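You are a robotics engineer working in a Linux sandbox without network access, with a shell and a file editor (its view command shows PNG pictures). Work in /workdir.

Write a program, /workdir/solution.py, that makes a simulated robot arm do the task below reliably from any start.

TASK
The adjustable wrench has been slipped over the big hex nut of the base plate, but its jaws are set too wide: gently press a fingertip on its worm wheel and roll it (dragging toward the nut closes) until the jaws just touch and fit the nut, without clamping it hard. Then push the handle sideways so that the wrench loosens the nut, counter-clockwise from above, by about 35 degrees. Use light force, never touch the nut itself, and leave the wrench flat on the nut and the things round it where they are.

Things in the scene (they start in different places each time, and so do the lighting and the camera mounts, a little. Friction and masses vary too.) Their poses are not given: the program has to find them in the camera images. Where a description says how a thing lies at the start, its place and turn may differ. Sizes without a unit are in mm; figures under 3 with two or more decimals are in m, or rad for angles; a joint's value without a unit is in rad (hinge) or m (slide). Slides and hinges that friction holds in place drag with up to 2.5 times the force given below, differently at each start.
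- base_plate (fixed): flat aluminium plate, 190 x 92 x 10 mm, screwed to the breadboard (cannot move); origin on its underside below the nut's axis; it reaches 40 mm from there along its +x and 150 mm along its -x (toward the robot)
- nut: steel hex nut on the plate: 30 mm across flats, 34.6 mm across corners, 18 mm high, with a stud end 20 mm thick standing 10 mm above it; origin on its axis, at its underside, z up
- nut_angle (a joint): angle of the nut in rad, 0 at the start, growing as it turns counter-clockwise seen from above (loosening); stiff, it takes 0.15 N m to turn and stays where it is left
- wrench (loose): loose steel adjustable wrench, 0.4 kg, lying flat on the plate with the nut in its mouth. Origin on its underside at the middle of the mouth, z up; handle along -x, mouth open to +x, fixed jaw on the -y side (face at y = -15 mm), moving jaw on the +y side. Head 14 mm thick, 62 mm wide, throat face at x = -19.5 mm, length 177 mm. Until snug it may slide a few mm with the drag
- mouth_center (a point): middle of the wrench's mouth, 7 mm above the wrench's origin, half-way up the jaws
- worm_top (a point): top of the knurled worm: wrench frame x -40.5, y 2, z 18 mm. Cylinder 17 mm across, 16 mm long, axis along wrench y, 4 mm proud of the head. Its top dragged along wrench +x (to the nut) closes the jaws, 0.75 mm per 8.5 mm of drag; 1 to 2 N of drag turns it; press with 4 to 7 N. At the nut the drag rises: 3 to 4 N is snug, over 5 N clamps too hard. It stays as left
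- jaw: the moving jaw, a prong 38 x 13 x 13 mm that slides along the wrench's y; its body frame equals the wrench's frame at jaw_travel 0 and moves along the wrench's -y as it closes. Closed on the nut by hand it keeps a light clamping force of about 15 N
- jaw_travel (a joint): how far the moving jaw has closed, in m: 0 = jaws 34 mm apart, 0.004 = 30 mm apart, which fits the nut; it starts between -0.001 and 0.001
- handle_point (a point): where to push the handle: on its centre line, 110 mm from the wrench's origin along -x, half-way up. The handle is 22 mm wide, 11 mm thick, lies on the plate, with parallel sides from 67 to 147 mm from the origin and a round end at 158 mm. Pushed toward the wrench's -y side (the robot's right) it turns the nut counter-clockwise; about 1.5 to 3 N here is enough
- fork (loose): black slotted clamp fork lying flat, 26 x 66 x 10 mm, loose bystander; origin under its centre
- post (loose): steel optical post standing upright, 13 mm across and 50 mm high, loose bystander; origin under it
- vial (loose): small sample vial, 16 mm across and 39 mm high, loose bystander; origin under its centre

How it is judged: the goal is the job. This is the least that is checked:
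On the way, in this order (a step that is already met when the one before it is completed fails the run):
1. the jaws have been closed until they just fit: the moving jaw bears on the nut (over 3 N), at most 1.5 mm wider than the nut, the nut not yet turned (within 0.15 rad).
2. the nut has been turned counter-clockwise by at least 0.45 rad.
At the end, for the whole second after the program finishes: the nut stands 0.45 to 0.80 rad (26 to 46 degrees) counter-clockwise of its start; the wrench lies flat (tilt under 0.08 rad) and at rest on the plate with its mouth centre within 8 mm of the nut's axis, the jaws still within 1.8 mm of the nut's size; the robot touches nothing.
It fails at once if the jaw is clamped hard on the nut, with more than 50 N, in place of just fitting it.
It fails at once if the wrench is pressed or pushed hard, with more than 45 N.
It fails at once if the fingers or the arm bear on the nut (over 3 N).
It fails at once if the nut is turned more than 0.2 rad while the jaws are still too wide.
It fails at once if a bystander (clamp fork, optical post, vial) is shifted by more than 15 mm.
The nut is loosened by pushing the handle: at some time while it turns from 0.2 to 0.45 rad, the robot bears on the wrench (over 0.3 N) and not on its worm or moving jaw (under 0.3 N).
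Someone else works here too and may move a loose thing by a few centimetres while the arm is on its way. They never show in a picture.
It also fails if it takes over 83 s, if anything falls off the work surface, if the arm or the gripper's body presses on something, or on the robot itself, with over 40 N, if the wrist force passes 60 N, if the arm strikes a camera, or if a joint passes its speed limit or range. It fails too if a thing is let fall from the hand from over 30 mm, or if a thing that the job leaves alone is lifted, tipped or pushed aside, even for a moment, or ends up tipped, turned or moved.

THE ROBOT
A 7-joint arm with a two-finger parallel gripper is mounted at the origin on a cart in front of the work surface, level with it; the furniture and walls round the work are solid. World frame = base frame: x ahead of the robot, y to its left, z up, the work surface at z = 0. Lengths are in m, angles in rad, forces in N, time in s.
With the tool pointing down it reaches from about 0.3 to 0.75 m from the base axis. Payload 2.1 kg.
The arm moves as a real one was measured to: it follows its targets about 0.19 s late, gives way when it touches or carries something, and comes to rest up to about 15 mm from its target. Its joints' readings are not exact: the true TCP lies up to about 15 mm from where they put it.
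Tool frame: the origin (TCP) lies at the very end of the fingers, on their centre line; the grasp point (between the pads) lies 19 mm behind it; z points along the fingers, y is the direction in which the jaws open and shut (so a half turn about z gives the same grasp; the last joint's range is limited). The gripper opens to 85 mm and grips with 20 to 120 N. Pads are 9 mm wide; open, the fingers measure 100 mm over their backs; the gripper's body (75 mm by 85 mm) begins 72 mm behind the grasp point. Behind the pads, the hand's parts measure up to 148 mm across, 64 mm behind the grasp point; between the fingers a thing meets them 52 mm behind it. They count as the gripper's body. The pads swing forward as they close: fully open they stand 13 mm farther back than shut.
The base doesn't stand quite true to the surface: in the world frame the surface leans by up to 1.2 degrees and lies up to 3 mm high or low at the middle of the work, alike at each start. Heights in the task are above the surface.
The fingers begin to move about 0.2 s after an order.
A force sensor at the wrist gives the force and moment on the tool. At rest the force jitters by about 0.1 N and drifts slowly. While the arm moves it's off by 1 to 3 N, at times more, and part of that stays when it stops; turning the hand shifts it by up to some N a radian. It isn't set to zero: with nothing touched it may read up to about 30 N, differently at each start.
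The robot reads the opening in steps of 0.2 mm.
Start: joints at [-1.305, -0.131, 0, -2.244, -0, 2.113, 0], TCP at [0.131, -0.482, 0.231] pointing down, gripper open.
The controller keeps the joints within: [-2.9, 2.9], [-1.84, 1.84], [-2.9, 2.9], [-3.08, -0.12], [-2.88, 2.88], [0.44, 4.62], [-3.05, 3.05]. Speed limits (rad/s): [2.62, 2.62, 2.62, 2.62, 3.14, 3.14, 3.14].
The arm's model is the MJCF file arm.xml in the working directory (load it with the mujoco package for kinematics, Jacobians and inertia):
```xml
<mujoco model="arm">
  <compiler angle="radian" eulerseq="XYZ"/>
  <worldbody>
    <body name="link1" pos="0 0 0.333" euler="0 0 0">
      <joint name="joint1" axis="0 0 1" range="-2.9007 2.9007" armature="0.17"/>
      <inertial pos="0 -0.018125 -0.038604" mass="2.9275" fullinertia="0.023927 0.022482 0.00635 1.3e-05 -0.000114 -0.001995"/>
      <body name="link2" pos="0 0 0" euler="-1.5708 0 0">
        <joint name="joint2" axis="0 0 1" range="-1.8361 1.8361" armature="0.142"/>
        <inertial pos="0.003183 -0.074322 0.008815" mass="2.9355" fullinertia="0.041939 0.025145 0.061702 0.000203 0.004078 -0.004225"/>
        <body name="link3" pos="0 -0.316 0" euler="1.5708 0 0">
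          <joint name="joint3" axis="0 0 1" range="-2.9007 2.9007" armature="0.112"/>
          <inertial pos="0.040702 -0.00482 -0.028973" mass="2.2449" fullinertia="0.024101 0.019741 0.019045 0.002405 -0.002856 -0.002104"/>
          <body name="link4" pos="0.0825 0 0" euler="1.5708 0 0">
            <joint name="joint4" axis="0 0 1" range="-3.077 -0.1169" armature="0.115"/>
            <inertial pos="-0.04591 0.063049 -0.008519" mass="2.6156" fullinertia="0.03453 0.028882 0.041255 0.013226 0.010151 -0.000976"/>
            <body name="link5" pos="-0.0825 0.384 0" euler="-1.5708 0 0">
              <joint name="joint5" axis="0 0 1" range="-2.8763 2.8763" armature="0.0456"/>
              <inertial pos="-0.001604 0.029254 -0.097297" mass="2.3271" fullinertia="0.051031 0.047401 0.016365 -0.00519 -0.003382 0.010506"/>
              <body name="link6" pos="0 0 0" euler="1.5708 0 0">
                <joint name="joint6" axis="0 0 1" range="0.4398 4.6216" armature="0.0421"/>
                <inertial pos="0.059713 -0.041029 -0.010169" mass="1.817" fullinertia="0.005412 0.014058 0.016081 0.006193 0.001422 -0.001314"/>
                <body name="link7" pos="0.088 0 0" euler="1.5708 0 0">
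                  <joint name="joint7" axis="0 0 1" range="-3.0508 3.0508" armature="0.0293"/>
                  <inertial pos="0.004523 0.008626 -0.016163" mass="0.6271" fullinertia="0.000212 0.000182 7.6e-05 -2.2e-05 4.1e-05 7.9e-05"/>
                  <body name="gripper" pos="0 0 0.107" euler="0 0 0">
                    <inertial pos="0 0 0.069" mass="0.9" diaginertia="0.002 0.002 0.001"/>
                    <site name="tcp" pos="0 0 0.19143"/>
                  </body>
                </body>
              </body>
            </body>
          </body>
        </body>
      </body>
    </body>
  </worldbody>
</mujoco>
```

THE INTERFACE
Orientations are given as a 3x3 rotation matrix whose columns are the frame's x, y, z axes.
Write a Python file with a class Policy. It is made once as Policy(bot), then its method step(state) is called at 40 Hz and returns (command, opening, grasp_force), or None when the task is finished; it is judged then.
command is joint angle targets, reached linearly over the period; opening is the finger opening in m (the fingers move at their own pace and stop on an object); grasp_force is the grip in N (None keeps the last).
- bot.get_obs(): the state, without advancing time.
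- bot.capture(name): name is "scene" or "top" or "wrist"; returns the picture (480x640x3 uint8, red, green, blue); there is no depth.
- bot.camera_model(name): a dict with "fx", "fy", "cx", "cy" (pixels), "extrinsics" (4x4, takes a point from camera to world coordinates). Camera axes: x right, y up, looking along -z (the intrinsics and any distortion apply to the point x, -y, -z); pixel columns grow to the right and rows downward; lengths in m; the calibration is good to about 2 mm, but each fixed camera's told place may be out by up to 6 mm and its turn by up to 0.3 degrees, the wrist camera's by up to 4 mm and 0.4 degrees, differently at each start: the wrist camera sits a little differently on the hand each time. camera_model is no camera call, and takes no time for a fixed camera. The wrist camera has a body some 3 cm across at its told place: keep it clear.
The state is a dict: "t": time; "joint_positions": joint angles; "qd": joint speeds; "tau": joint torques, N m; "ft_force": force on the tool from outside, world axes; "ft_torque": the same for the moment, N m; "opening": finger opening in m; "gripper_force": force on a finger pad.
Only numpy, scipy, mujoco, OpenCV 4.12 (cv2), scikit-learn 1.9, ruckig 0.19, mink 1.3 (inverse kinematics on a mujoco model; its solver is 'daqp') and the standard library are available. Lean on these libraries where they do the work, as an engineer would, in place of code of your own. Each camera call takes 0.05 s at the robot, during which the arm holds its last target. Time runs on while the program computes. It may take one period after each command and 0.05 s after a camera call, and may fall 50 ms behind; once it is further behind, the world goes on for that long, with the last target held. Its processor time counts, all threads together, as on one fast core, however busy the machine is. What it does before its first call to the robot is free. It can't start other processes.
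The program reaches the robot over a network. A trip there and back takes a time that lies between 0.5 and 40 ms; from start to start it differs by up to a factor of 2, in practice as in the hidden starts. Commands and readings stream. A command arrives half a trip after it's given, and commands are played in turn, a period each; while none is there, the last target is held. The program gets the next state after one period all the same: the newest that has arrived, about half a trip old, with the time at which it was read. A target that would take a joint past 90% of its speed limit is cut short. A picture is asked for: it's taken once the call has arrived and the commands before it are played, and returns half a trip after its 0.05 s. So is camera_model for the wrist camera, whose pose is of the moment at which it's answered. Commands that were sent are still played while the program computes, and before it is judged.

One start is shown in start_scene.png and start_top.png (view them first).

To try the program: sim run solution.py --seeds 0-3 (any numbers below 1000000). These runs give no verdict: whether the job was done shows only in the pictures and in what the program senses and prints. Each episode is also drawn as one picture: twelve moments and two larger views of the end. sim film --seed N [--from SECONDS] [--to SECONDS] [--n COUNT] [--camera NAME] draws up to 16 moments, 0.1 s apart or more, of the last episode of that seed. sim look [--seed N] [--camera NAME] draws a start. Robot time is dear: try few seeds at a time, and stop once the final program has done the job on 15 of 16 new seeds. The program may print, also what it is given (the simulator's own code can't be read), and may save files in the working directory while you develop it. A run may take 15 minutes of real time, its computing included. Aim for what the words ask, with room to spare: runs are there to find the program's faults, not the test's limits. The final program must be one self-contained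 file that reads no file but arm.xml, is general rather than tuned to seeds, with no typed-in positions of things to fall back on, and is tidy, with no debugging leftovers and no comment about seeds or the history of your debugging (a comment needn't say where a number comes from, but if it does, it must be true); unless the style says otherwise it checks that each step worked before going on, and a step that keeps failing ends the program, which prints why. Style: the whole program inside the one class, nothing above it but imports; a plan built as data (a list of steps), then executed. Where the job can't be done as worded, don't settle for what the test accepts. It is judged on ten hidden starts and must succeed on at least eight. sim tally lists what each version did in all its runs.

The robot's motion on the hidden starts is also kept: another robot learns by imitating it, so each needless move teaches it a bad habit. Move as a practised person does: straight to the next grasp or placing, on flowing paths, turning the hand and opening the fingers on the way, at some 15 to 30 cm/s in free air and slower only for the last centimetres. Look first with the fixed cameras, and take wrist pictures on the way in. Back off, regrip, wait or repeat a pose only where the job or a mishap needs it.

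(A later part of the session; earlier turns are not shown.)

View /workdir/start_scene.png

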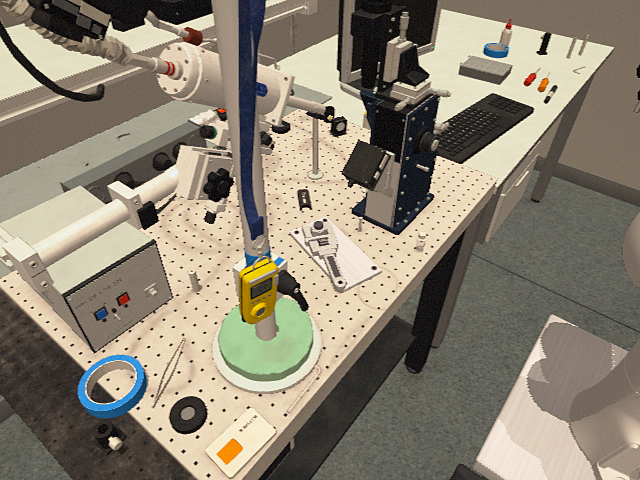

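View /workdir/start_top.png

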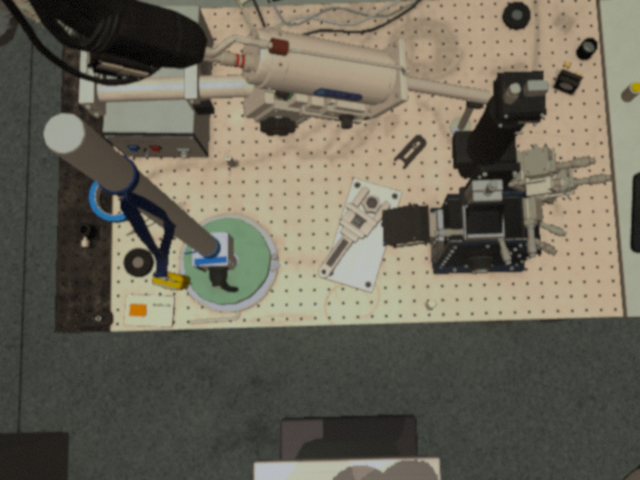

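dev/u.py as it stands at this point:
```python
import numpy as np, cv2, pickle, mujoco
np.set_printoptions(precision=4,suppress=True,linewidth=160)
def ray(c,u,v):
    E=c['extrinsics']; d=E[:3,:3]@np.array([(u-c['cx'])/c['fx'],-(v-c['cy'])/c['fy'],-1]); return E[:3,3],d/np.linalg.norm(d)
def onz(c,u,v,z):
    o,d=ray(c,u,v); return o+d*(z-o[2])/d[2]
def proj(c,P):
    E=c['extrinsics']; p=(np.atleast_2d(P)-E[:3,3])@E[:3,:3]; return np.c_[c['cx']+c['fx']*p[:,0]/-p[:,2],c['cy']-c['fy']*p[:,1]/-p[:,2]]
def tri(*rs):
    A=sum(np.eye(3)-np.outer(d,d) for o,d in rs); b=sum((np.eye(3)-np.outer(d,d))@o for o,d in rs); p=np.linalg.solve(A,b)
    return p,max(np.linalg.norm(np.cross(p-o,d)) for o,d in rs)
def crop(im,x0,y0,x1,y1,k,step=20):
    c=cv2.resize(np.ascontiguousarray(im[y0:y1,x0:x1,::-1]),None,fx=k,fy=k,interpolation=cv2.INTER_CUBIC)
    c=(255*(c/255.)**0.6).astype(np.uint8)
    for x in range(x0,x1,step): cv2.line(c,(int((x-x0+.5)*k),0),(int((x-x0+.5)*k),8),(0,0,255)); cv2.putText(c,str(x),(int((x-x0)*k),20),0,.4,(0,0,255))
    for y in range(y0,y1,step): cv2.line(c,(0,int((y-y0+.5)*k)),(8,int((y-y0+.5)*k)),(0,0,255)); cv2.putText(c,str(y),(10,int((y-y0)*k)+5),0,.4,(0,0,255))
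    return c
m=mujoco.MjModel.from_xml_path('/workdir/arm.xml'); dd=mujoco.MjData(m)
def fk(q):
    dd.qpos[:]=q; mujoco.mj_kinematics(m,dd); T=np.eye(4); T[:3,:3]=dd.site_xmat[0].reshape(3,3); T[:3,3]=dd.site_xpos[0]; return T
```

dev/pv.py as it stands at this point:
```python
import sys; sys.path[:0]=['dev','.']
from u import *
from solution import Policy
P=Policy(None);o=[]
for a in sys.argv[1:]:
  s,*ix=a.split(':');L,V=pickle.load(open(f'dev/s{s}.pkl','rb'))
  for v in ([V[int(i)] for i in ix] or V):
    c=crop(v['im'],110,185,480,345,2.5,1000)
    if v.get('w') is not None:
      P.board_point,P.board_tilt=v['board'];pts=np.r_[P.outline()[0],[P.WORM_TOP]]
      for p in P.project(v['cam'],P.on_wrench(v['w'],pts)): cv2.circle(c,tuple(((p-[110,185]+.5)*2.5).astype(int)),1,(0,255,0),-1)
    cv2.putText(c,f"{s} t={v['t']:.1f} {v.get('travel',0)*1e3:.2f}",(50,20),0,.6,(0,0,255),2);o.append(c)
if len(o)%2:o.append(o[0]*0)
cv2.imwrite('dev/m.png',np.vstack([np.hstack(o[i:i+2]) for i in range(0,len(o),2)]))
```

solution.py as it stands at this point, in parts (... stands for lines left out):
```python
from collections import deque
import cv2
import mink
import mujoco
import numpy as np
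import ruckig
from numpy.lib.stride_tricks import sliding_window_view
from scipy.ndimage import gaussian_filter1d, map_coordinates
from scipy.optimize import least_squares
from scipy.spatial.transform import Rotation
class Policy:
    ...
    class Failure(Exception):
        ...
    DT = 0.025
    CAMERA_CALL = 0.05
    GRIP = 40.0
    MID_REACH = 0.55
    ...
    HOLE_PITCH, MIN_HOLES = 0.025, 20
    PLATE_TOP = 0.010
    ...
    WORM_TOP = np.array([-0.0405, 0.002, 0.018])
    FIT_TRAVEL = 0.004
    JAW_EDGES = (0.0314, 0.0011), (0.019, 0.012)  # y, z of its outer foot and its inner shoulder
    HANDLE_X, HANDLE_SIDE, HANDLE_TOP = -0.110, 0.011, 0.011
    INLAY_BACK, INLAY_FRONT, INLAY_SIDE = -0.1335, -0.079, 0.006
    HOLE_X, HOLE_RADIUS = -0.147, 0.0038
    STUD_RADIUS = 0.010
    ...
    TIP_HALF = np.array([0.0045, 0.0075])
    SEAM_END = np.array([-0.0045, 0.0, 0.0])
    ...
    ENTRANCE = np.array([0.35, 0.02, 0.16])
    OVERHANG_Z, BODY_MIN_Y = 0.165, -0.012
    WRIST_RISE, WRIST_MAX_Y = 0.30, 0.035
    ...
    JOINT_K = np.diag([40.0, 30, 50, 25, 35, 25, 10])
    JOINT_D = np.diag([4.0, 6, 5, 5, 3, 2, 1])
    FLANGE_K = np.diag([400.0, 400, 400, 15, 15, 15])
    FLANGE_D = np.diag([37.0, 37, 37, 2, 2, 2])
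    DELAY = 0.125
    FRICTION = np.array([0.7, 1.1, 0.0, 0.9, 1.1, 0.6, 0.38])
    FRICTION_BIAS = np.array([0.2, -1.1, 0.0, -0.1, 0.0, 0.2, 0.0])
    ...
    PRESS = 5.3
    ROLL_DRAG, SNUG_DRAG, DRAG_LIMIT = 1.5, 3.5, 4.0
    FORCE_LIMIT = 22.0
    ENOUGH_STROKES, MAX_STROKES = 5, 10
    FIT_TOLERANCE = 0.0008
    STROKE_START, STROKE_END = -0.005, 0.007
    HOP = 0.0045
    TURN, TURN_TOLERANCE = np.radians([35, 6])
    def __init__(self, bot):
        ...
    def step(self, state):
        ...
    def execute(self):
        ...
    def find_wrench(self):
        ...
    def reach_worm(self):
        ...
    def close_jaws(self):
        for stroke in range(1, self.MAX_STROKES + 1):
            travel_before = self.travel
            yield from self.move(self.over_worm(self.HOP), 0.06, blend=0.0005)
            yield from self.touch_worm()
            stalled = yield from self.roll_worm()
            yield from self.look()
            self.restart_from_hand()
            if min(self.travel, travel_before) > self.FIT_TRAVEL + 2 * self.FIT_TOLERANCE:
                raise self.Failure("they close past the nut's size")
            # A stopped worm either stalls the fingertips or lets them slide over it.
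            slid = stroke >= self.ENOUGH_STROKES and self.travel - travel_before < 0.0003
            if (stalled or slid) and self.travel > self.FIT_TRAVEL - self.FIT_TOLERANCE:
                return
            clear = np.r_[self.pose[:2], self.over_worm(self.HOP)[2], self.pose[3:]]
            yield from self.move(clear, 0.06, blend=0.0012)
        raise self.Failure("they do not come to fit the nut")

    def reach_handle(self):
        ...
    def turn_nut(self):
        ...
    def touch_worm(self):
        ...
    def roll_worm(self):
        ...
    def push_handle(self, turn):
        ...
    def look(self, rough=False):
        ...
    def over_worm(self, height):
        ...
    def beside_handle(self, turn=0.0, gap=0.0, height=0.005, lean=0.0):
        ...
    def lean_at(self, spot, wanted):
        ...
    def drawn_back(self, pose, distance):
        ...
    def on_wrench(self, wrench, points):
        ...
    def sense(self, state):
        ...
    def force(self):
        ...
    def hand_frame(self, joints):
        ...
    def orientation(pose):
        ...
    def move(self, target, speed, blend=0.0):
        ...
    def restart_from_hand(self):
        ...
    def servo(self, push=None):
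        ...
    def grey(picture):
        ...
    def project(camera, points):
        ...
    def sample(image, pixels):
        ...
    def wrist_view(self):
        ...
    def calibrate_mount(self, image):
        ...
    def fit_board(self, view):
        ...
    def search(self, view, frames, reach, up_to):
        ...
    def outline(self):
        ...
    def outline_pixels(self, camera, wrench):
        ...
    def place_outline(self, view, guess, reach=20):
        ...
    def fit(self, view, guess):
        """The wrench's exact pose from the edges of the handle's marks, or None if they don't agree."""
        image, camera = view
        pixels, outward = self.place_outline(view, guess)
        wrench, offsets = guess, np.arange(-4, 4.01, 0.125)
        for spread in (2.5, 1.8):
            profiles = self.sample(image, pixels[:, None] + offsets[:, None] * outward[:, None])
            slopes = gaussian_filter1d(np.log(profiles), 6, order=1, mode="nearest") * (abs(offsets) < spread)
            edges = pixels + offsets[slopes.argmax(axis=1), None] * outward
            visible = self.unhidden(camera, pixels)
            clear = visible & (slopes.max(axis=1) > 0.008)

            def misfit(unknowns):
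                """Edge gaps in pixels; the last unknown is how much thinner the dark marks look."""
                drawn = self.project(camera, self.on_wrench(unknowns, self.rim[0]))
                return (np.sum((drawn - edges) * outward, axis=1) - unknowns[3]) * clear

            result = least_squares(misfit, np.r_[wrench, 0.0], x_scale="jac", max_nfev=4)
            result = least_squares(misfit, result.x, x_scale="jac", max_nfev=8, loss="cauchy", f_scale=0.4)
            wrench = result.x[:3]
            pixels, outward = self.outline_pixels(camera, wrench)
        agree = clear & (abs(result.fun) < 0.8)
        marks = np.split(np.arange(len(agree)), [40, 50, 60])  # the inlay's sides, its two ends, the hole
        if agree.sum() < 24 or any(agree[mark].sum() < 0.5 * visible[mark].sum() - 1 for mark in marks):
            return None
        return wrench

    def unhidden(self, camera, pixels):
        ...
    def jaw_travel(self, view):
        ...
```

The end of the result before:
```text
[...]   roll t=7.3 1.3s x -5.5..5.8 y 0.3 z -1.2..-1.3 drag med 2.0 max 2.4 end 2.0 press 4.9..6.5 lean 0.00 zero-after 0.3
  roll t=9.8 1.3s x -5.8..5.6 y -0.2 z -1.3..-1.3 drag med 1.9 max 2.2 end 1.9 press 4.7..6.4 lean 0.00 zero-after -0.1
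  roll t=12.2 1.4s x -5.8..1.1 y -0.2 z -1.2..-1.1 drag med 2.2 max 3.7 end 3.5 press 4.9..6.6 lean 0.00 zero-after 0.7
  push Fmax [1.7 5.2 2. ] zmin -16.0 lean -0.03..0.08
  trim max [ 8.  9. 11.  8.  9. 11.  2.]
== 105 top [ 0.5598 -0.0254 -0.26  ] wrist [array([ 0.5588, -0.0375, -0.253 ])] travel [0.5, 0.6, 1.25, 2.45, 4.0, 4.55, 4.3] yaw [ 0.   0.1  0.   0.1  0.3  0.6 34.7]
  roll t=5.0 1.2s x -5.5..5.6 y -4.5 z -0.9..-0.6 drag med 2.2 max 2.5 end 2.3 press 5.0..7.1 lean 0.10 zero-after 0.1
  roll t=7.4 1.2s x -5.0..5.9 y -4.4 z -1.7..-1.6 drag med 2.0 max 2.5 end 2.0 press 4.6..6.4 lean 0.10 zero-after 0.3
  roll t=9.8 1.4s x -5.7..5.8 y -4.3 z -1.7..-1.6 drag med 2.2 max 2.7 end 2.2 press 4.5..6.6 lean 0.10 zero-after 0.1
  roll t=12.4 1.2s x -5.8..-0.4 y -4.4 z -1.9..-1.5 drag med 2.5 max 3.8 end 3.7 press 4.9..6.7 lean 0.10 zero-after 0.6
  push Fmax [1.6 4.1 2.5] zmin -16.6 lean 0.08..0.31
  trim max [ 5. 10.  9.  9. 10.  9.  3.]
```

```bash
cd /workdir; python dev/pv.py 102:3:4:6:7 100:0:5 101:5 103:5; python - <<'E'
import sys; sys.path[:0]=['dev','.']
from u import *
exec(open('solution.py').read().replace("        if agree.sum() < 24","        print([(int(agree[k].sum()),int(clear[k].sum()),int(visible[k].sum())) for k in marks],result.x,result.fun[40:60].round(1))\n        if agree.sum() < 24"))
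for s in (102,100):
  L,V=pickle.load(open(f'dev/s{s}.pkl','rb'));P=Policy(None)
  for v in V:
    P.mount=v['mount'];P.wrench=v['guess'];view=(P.grey(v['im']),v['cam']);print(P.fit_board(view),P.board_point[2].round(4),np.degrees(P.board_tilt[:2,2]).round(2),end=' ');P.fit(view,P.wrench)
E
```

View /workdir/dev/m.png

```text
True 0.0108 [-1.71  0.96] [(40, 40, 40), (10, 10, 10), (10, 10, 10), (20, 20, 20)] [ 0.6338 -0.0691 -0.7272  0.3142] [-0.1 -0.2 -0.1  0.1  0.1 -0.1 -0.2 -0.3 -0.2 -0.2 -0.2 -0.1 -0.2 -0.3 -0.2 -0.3 -0.2 -0.2 -0.1 -0.1]
True 0.0106 [-1.56  1.27] [(40, 40, 40), (10, 10, 10), (9, 10, 10), (20, 20, 20)] [ 0.6332 -0.069  -0.7259  0.2917] [ 0.1 -0.2 -0.2 -0.2 -0.  -0.2 -0.  -0.2 -0.3 -0.2 -0.2  0.1 -0.2 -0.4 -0.   0.9  0.1 -0.2 -0.4 -0.3]
True 0.0104 [-1.84  1.04] [(39, 39, 40), (10, 10, 10), (9, 10, 10), (20, 20, 20)] [ 0.6347 -0.0697 -0.7205  0.2441] [-0.1 -0.1 -0.1  0.   0.   0.  -0.1 -0.1 -0.1 -0.1 -0.6 -0.4 -0.8 -0.5 -0.9 -0.8 -0.8 -0.  -0.2 -0.5]
True 0.0103 [-1.89  0.93] [(40, 40, 40), (10, 10, 10), (8, 10, 10), (20, 20, 20)] [ 0.6349 -0.07   -0.7203  0.2239] [ 0.  -0.1 -0.1 -0.2 -0.1  0.   0.   0.1  0.   0.  -0.6 -0.6 -0.5 -0.5 -0.5 -0.7 -0.6 -0.5 -1.1  1.5]
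True 0.0101 [-1.97  0.94] [(39, 39, 40), (10, 10, 10), (2, 10, 10), (20, 20, 20)] [ 0.6348 -0.07   -0.7202  0.2069] [ 0.2 -0.1 -0.1 -0.1 -0.1 -0.1  0.   0.   0.2 -0.1 -0.8 -0.8 -1.2 -0.8 -0.6 -0.6 -1.  -1.2 -1.5 -1.6]
True 0.0108 [-1.87  1.06] [(40, 40, 40), (10, 10, 10), (8, 10, 10), (20, 20, 20)] [ 0.6349 -0.07   -0.7262  0.2304] [ 0.   0.   0.  -0.2 -0.1  0.   0.   0.  -0.1 -0.2 -0.5 -0.6 -0.9 -1.  -0.6 -0.5 -0.5 -0.5 -0.5 -0.5]
True 0.0104 [-1.86  0.93] [(40, 40, 40), (10, 10, 10), (7, 10, 10), (20, 20, 20)] [ 0.6349 -0.0695 -0.7269  0.227 ] [-0.  -0.  -0.1 -0.  -0.  -0.1  0.1 -0.  -0.1 -0.1 -0.7 -0.7 -0.8 -0.8 -0.8 -0.7 -0.3 -0.7 -0.5 -0.6]
True 0.0107 [-1.61  0.85] [(21, 21, 21), (0, 0, 0), (10, 10, 10), (0, 0, 0)] [ 0.6358 -0.0656 -0.0843  0.3262] [-0.  -0.   0.   0.   0.   0.   0.  -0.   0.  -0.   0.1 -0.1  0.   0.   0.  -0.1  0.1  0.  -0.1  0. ]
True 0.0092 [-1.65  0.66] [(40, 40, 40), (10, 10, 10), (1, 10, 10), (13, 20, 20)] [ 0.579  -0.036  -0.7051  0.479 ] [ 0.2 -0.1  0.3  0.2 -0.2  0.2  0.4  0.2  0.2  0.2  1.4  1.1  1.   1.1  1.   1.  -0.   1.4  1.1  1.1]
True 0.0098 [-1.61  0.66] [(40, 40, 40), (10, 10, 10), (10, 10, 10), (20, 20, 20)] [ 0.5777 -0.034  -0.6985  0.239 ] [ 0.   0.  -0.1  0.  -0.1 -0.1 -0.2 -0.1  0.   0.  -0.2 -0.4 -0.1 -0.1  0.  -0.1  0.   0.   0.   0. ]
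True 0.0105 [-1.53  0.66] [(40, 40, 40), (10, 10, 10), (10, 10, 10), (20, 20, 20)] [ 0.5777 -0.0339 -0.6979  0.1743] [-0.   0.2 -0.   0.1 -0.  -0.3  0.1 -0.2 -0.  -0.2 -0.1 -0.1 -0.1 -0.2  0.1  0.1 -0.1  0.1  0.1  0.2]
True 0.01 [-1.78  0.68] [(40, 40, 40), (10, 10, 10), (10, 10, 10), (20, 20, 20)] [ 0.5774 -0.0339 -0.6965  0.0801] [-0.2  0.   0.   0.   0.   0.  -0.1  0.  -0.1 -0.1 -0.3 -0.3 -0.3 -0.3 -0.4 -0.4 -0.4 -0.3 -0.3 -0.3]
True 0.0104 [-1.55  0.67] [(40, 40, 40), (10, 10, 10), (10, 10, 10), (20, 20, 20)] [ 0.5782 -0.0341 -0.6961  0.1594] [ 0.1 -0.2 -0.  -0.   0.1  0.1 -0.  -0.2  0.1  0.1 -0.2 -0.2 -0.  -0.   0.1  0.3  0.1  0.1  0.1  0.1]
True 0.0105 [-1.56  0.65] [(40, 40, 40), (10, 10, 10), (10, 10, 10), (20, 20, 20)] [ 0.5782 -0.0336 -0.6982  0.1295] [ 0.2 -0.  -0.4 -0.  -0.1 -0.  -0.3 -0.3 -0.  -0.  -0.3 -0.3 -0.3 -0.  -0.1  0.2  0.1  0.1  0.1  0.1]
True 0.0108 [-1.58  0.62] [(20, 20, 20), (0, 0, 0), (10, 10, 10), (0, 0, 0)] [ 0.5783 -0.0327 -0.0878  0.2231] [-0.  -0.   0.   0.   0.   0.  -0.   0.   0.  -0.  -0.1 -0.1 -0.1 -0.1  0.2 -0.1  0.2  0.  -0.1  0.2]
```

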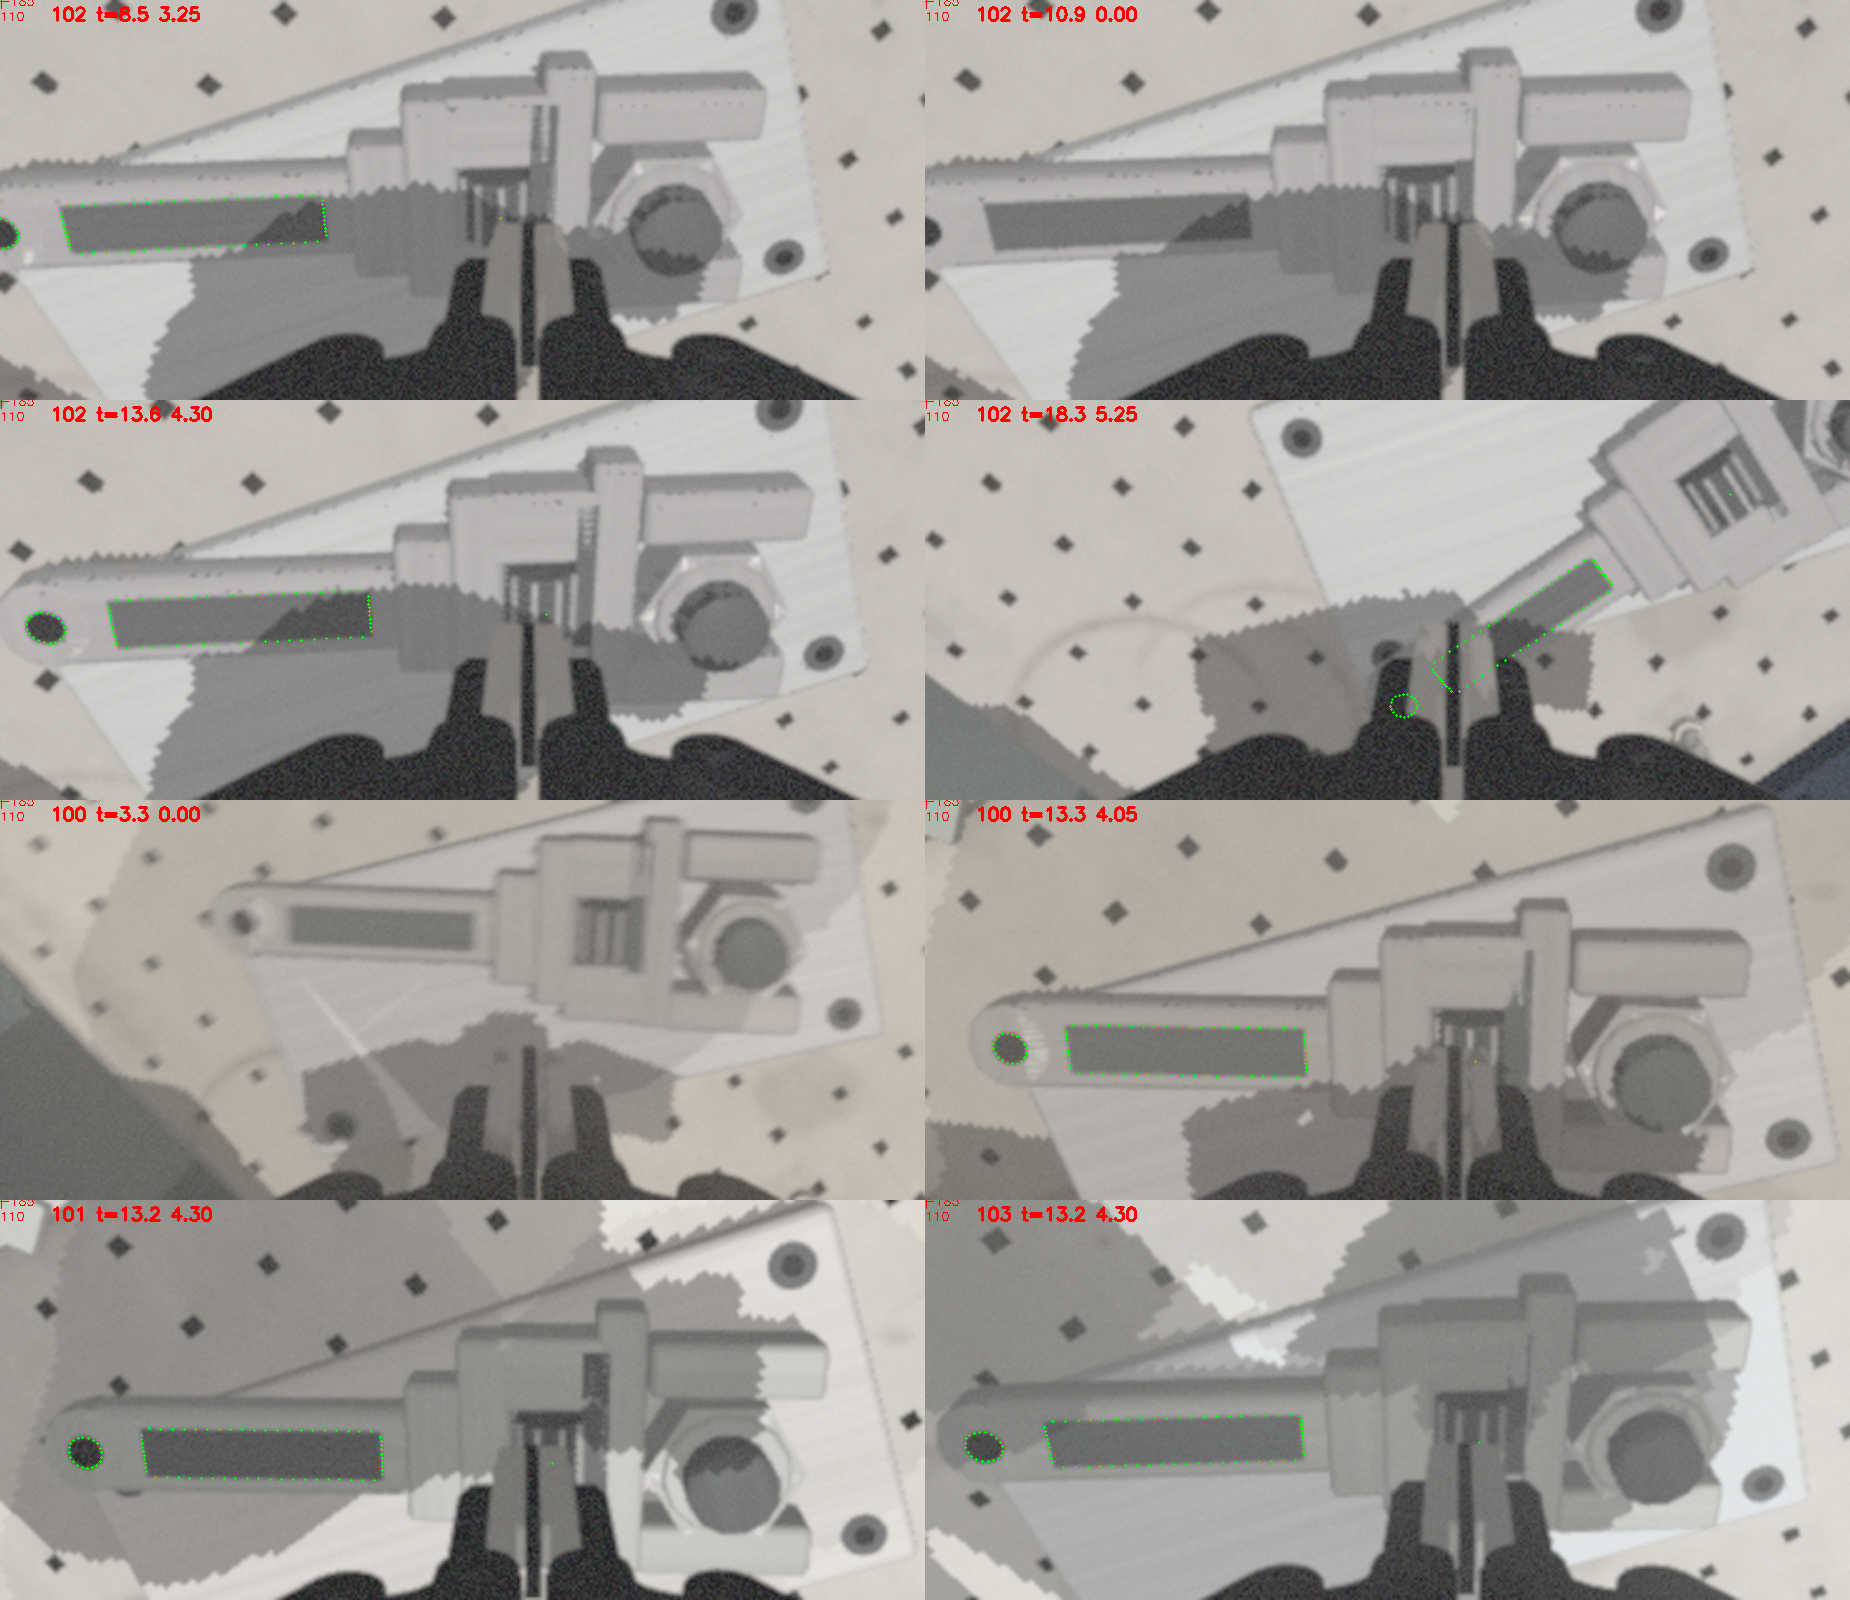

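```bash
cd /workdir; python - <<'E'
s=open('solution.py').read()
def rep(a,b):
    global s
    assert a in s,a
    s=s.replace(a,b)
rep("abs(result.fun) < 0.8","abs(result.fun) < 1.6");rep("for spread in (2.5, 1.8)","for spread in (3.0, 2.2)")
rep('''self.FIT_TOLERANCE:
                return
''','''self.FIT_TOLERANCE:
                drag = self.force() @ self.orientation(self.pose)[:, 1]
                print(f"Snug after {stroke} strokes: jaw travel {1000 * self.travel:.1f} mm, drag {drag:.1f} N")
                return
''')
open('solution.py','w').write(s)
E
sim run solution.py --seeds 200-207 | grep -v printed:
```

```text
seed 200: ran (22.23 s, 0.09 s of it while the program computed)
  peaks (forces smoothed over 0.04 s; joint_speed as a share of its limit): {'wrist_N': 6.77, 'joint_speed': 0.38}
    Snug after 5 strokes: jaw travel 4.4 mm, drag 3.8 N
    Done: the snug wrench has turned 35.2 degrees
seed 201: ran (19.37 s, 0.07 s of it while the program computed)
  peaks (forces smoothed over 0.04 s; joint_speed as a share of its limit): {'wrist_N': 7.16, 'joint_speed': 0.36}
    Snug after 4 strokes: jaw travel 4.2 mm, drag 3.8 N
    Done: the snug wrench has turned 34.2 degrees
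seed 202: ran (22.11 s, 0.09 s of it while the program computed)
  peaks (forces smoothed over 0.04 s; joint_speed as a share of its limit): {'wrist_N': 6.98, 'joint_speed': 0.39}
    Snug after 5 strokes: jaw travel 4.1 mm, drag 3.8 N
    Done: the snug wrench has turned 35.8 degrees
seed 203: ran (19.35 s, 0.09 s of it while the program computed)
  peaks (forces smoothed over 0.04 s; joint_speed as a share of its limit): {'wrist_N': 6.93, 'joint_speed': 0.4}
    Snug after 4 strokes: jaw travel 4.2 mm, drag 3.8 N
    Done: the snug wrench has turned 35.5 degrees
seed 204: ran (19.07 s, 0.08 s of it while the program computed)
  peaks (forces smoothed over 0.04 s; joint_speed as a share of its limit): {'wrist_N': 6.84, 'joint_speed': 0.38}
    Snug after 4 strokes: jaw travel 4.2 mm, drag 3.6 N
    Done: the snug wrench has turned 35.2 degrees
seed 205: ran (19.86 s, 0.07 s of it while the program computed)
  peaks (forces smoothed over 0.04 s; joint_speed as a share of its limit): {'wrist_N': 6.86, 'joint_speed': 0.38}
    Snug after 4 strokes: jaw travel 3.8 mm, drag 3.6 N
    Done: the snug wrench has turned 34.8 degrees
seed 206: ran (19.72 s, 0.09 s of it while the program computed)
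  peaks (forces smoothed over 0.04 s; joint_speed as a share of its limit): {'wrist_N': 6.83, 'joint_speed': 0.36}
    Snug after 4 strokes: jaw travel 3.7 mm, drag 3.8 N
    Done: the snug wrench has turned 34.9 degrees
seed 207: ran (19.72 s, 0.07 s of it while the program computed)
  peaks (forces smoothed over 0.04 s; joint_speed as a share of its limit): {'wrist_N': 7.1, 'joint_speed': 0.37}
    Snug after 4 strokes: jaw travel 4.0 mm, drag 3.6 N
    Done: the snug wrench has turned 34.7 degrees
seed 200 drawn, picture: /workdir/pics/film_42_200.png
seed 201 drawn, picture: /workdir/pics/film_42_201.png
seed 202 drawn, picture: /workdir/pics/film_42_202.png
seed 203 drawn, picture: /workdir/pics/film_42_203.png
seed 204 drawn, picture: /workdir/pics/film_42_204.png
seed 205 drawn, picture: /workdir/pics/film_42_205.png
seed 206 drawn, picture: /workdir/pics/film_42_206.png
seed 207 drawn, picture: /workdir/pics/film_42_207.png
8 run
```

```bash
cd /workdir; sim run solution.py --seeds 208-215 | grep -v -e printed: -e drawn; python - <<'E'
import cv2,glob,numpy as np
F=[cv2.imread(glob.glob(f'pics/film_*_{s}.png')[0]) for s in range(200,216)]
g=lambda c:np.vstack([np.hstack(c[i:i+4]) for i in range(0,16,4)])
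cv2.imwrite('dev/m.png',g([f[700:1020,130:600] for f in F]))
# first against last scene frame
cv2.imwrite('dev/m2.png',g([cv2.resize(np.hstack([f[70:160,70:220],f[520:610,970:1120]]),None,fx=1.65,fy=2.4,interpolation=cv2.INTER_CUBIC) for f in F]))
E
```

View /workdir/dev/m.png

View /workdir/dev/m2.png

```text
seed 208: ran (20.65 s, 0.09 s of it while the program computed)
  peaks (forces smoothed over 0.04 s; joint_speed as a share of its limit): {'wrist_N': 6.8, 'joint_speed': 0.36}
    Snug after 4 strokes: jaw travel 3.8 mm, drag 3.6 N
    Done: the snug wrench has turned 34.0 degrees
seed 209: ran (22.26 s, 0.08 s of it while the program computed)
  peaks (forces smoothed over 0.04 s; joint_speed as a share of its limit): {'wrist_N': 7.03, 'joint_speed': 0.38}
    Snug after 5 strokes: jaw travel 3.9 mm, drag 3.6 N
    Done: the snug wrench has turned 33.7 degrees
seed 210: ran (19.47 s, 0.08 s of it while the program computed)
  peaks (forces smoothed over 0.04 s; joint_speed as a share of its limit): {'wrist_N': 7.05, 'joint_speed': 0.39}
    Snug after 4 strokes: jaw travel 4.3 mm, drag 3.9 N
    Done: the snug wrench has turned 35.3 degrees
seed 211: ran (22.29 s, 0.07 s of it while the program computed)
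  peaks (forces smoothed over 0.04 s; joint_speed as a share of its limit): {'wrist_N': 6.93, 'joint_speed': 0.37}
    Snug after 5 strokes: jaw travel 4.0 mm, drag 3.6 N
    Done: the snug wrench has turned 33.4 degrees
seed 212: ran (21.92 s, 0.08 s of it while the program computed)
  peaks (forces smoothed over 0.04 s; joint_speed as a share of its limit): {'wrist_N': 6.81, 'joint_speed': 0.39}
    Snug after 5 strokes: jaw travel 4.2 mm, drag 3.5 N
    Done: the snug wrench has turned 34.8 degrees
seed 213: ran (22.39 s, 0.08 s of it while the program computed)
  peaks (forces smoothed over 0.04 s; joint_speed as a share of its limit): {'wrist_N': 6.87, 'joint_speed': 0.41}
    Snug after 5 strokes: jaw travel 4.2 mm, drag 3.6 N
    Done: the snug wrench has turned 34.4 degrees
seed 214: ran (19.54 s, 0.1 s of it while the program computed)
  peaks (forces smoothed over 0.04 s; joint_speed as a share of its limit): {'wrist_N': 6.8, 'joint_speed': 0.42}
    Snug after 4 strokes: jaw travel 4.1 mm, drag 3.6 N
    Done: the snug wrench has turned 34.4 degrees
seed 215: ran (19.34 s, 0.09 s of it while the program computed)
  peaks (forces smoothed over 0.04 s; joint_speed as a share of its limit): {'wrist_N': 6.81, 'joint_speed': 0.39}
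    Snug after 4 strokes: jaw travel 4.2 mm, drag 3.7 N
    Done: the snug wrench has turned 35.6 degrees
8 run
```

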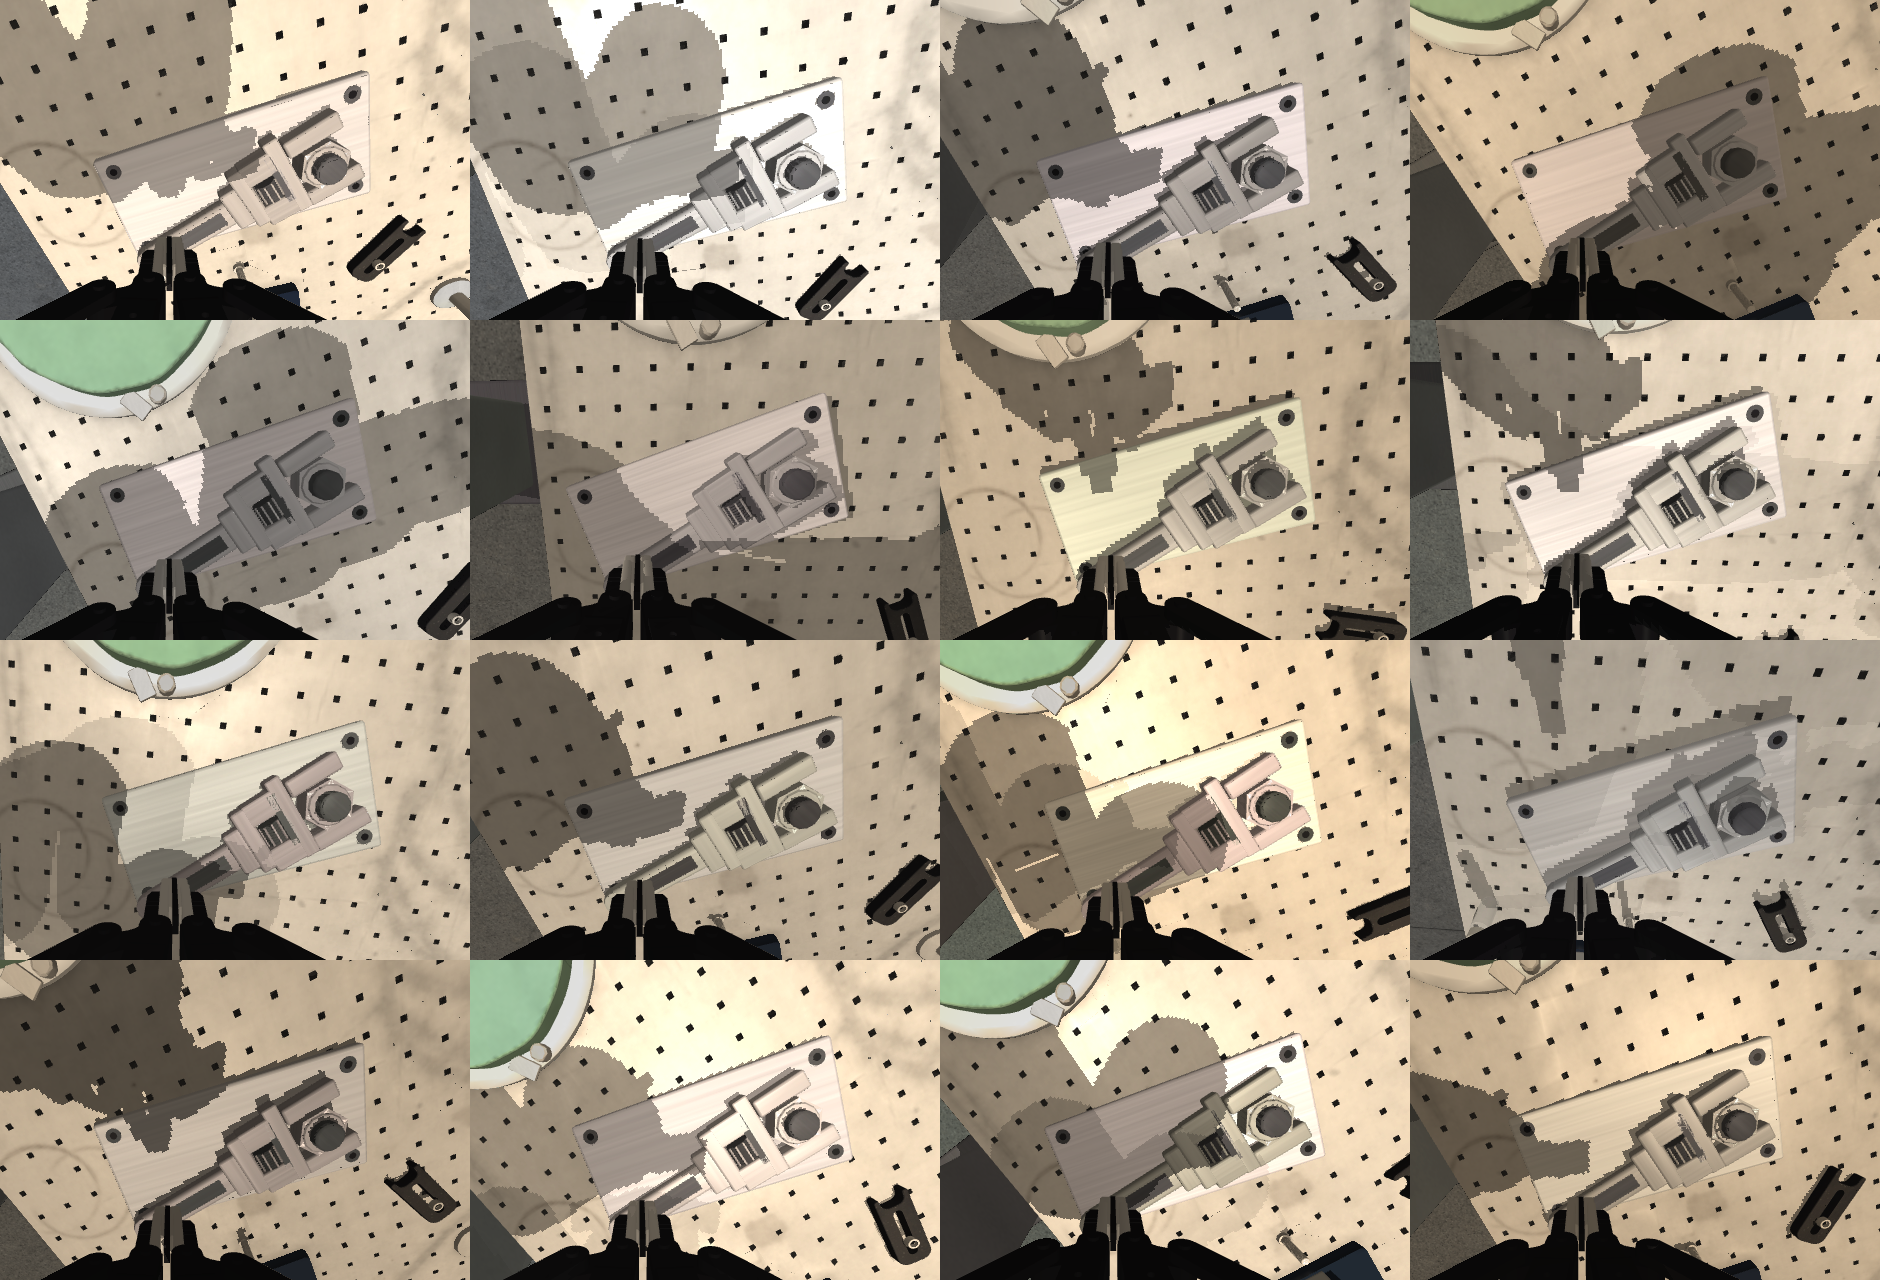

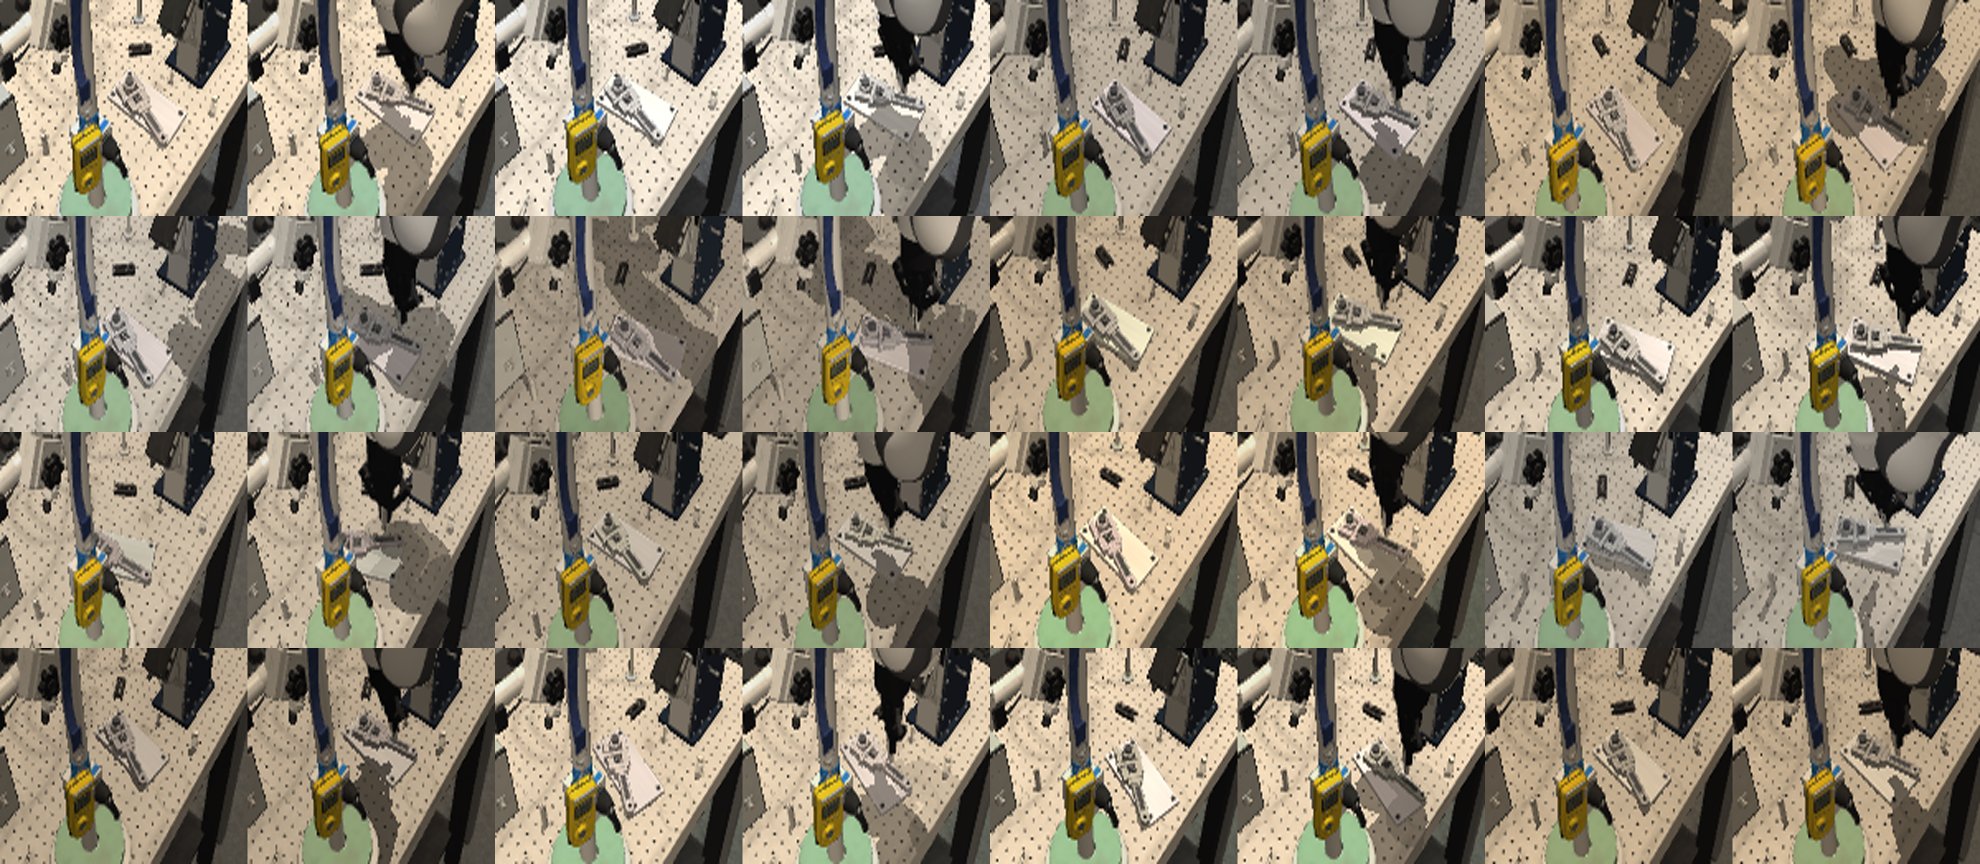

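```bash
cd /workdir; grep -n -i -E "dbg|seed|pickle|open\(|todo" solution.py; awk 'length>120' solution.py; for c in $(grep -oE "\b[A-Z][A-Z_]{2,}\b" solution.py | sort -u); do [ $(grep -ow $c solution.py | wc -l) -lt 2 ] && echo -n "$c "; done; echo; rm -rf __pycache__; sim tally; ls
```

```text
BORDER_REPLICATE RANSAC TCP TM_CCOEFF_NORMED 
version 1, dev/cap.py: 1 runs, on seeds 0; peak wrist force 0 N, highest fall 0 mm, largest shift of a thing to be left alone 0 mm
version 2, dev/ex1.py: 1 runs, on seeds 0; peak wrist force 1 N, highest fall 0 mm, largest shift of a thing to be left alone 0 mm
version 3, dev/dbg.py: 1 runs, on seeds 0; peak wrist force 1 N, highest fall 0 mm, largest shift of a thing to be left alone 0 mm
version 4, dev/dbg.py: 1 runs, on seeds 0; peak wrist force 7 N, highest fall 0 mm, largest shift of a thing to be left alone 0 mm
version 5, dev/dbg.py: 1 runs, on seeds 0; peak wrist force 7 N, highest fall 0 mm, largest shift of a thing to be left alone 0 mm
version 6, dev/dbg.py: 4 runs, on seeds 3,8,11,22; peak wrist force 8 N, highest fall 0 mm, largest shift of a thing to be left alone 0 mm
version 7, dev/cap.py: 14 runs, on seeds 0-12,22; peak wrist force 0 N, highest fall 0 mm, largest shift of a thing to be left alone 0 mm
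version 8, dev/dbg.py: 5 runs, on seeds 11,18,20,23,28; peak wrist force 7 N, highest fall 0 mm, largest shift of a thing to be left alone 0 mm
version 9, dev/dbg.py: 6 runs, on seeds 100-105; peak wrist force 7 N, highest fall 0 mm, largest shift of a thing to be left alone 0 mm
version 10, solution.py as it stands: 16 runs, on seeds 200-215; peak wrist force 7 N, highest fall 0 mm, largest shift of a thing to be left alone 0 mm
arm.xml
dev
pics
solution.py
start_scene.png
start_top.png
```

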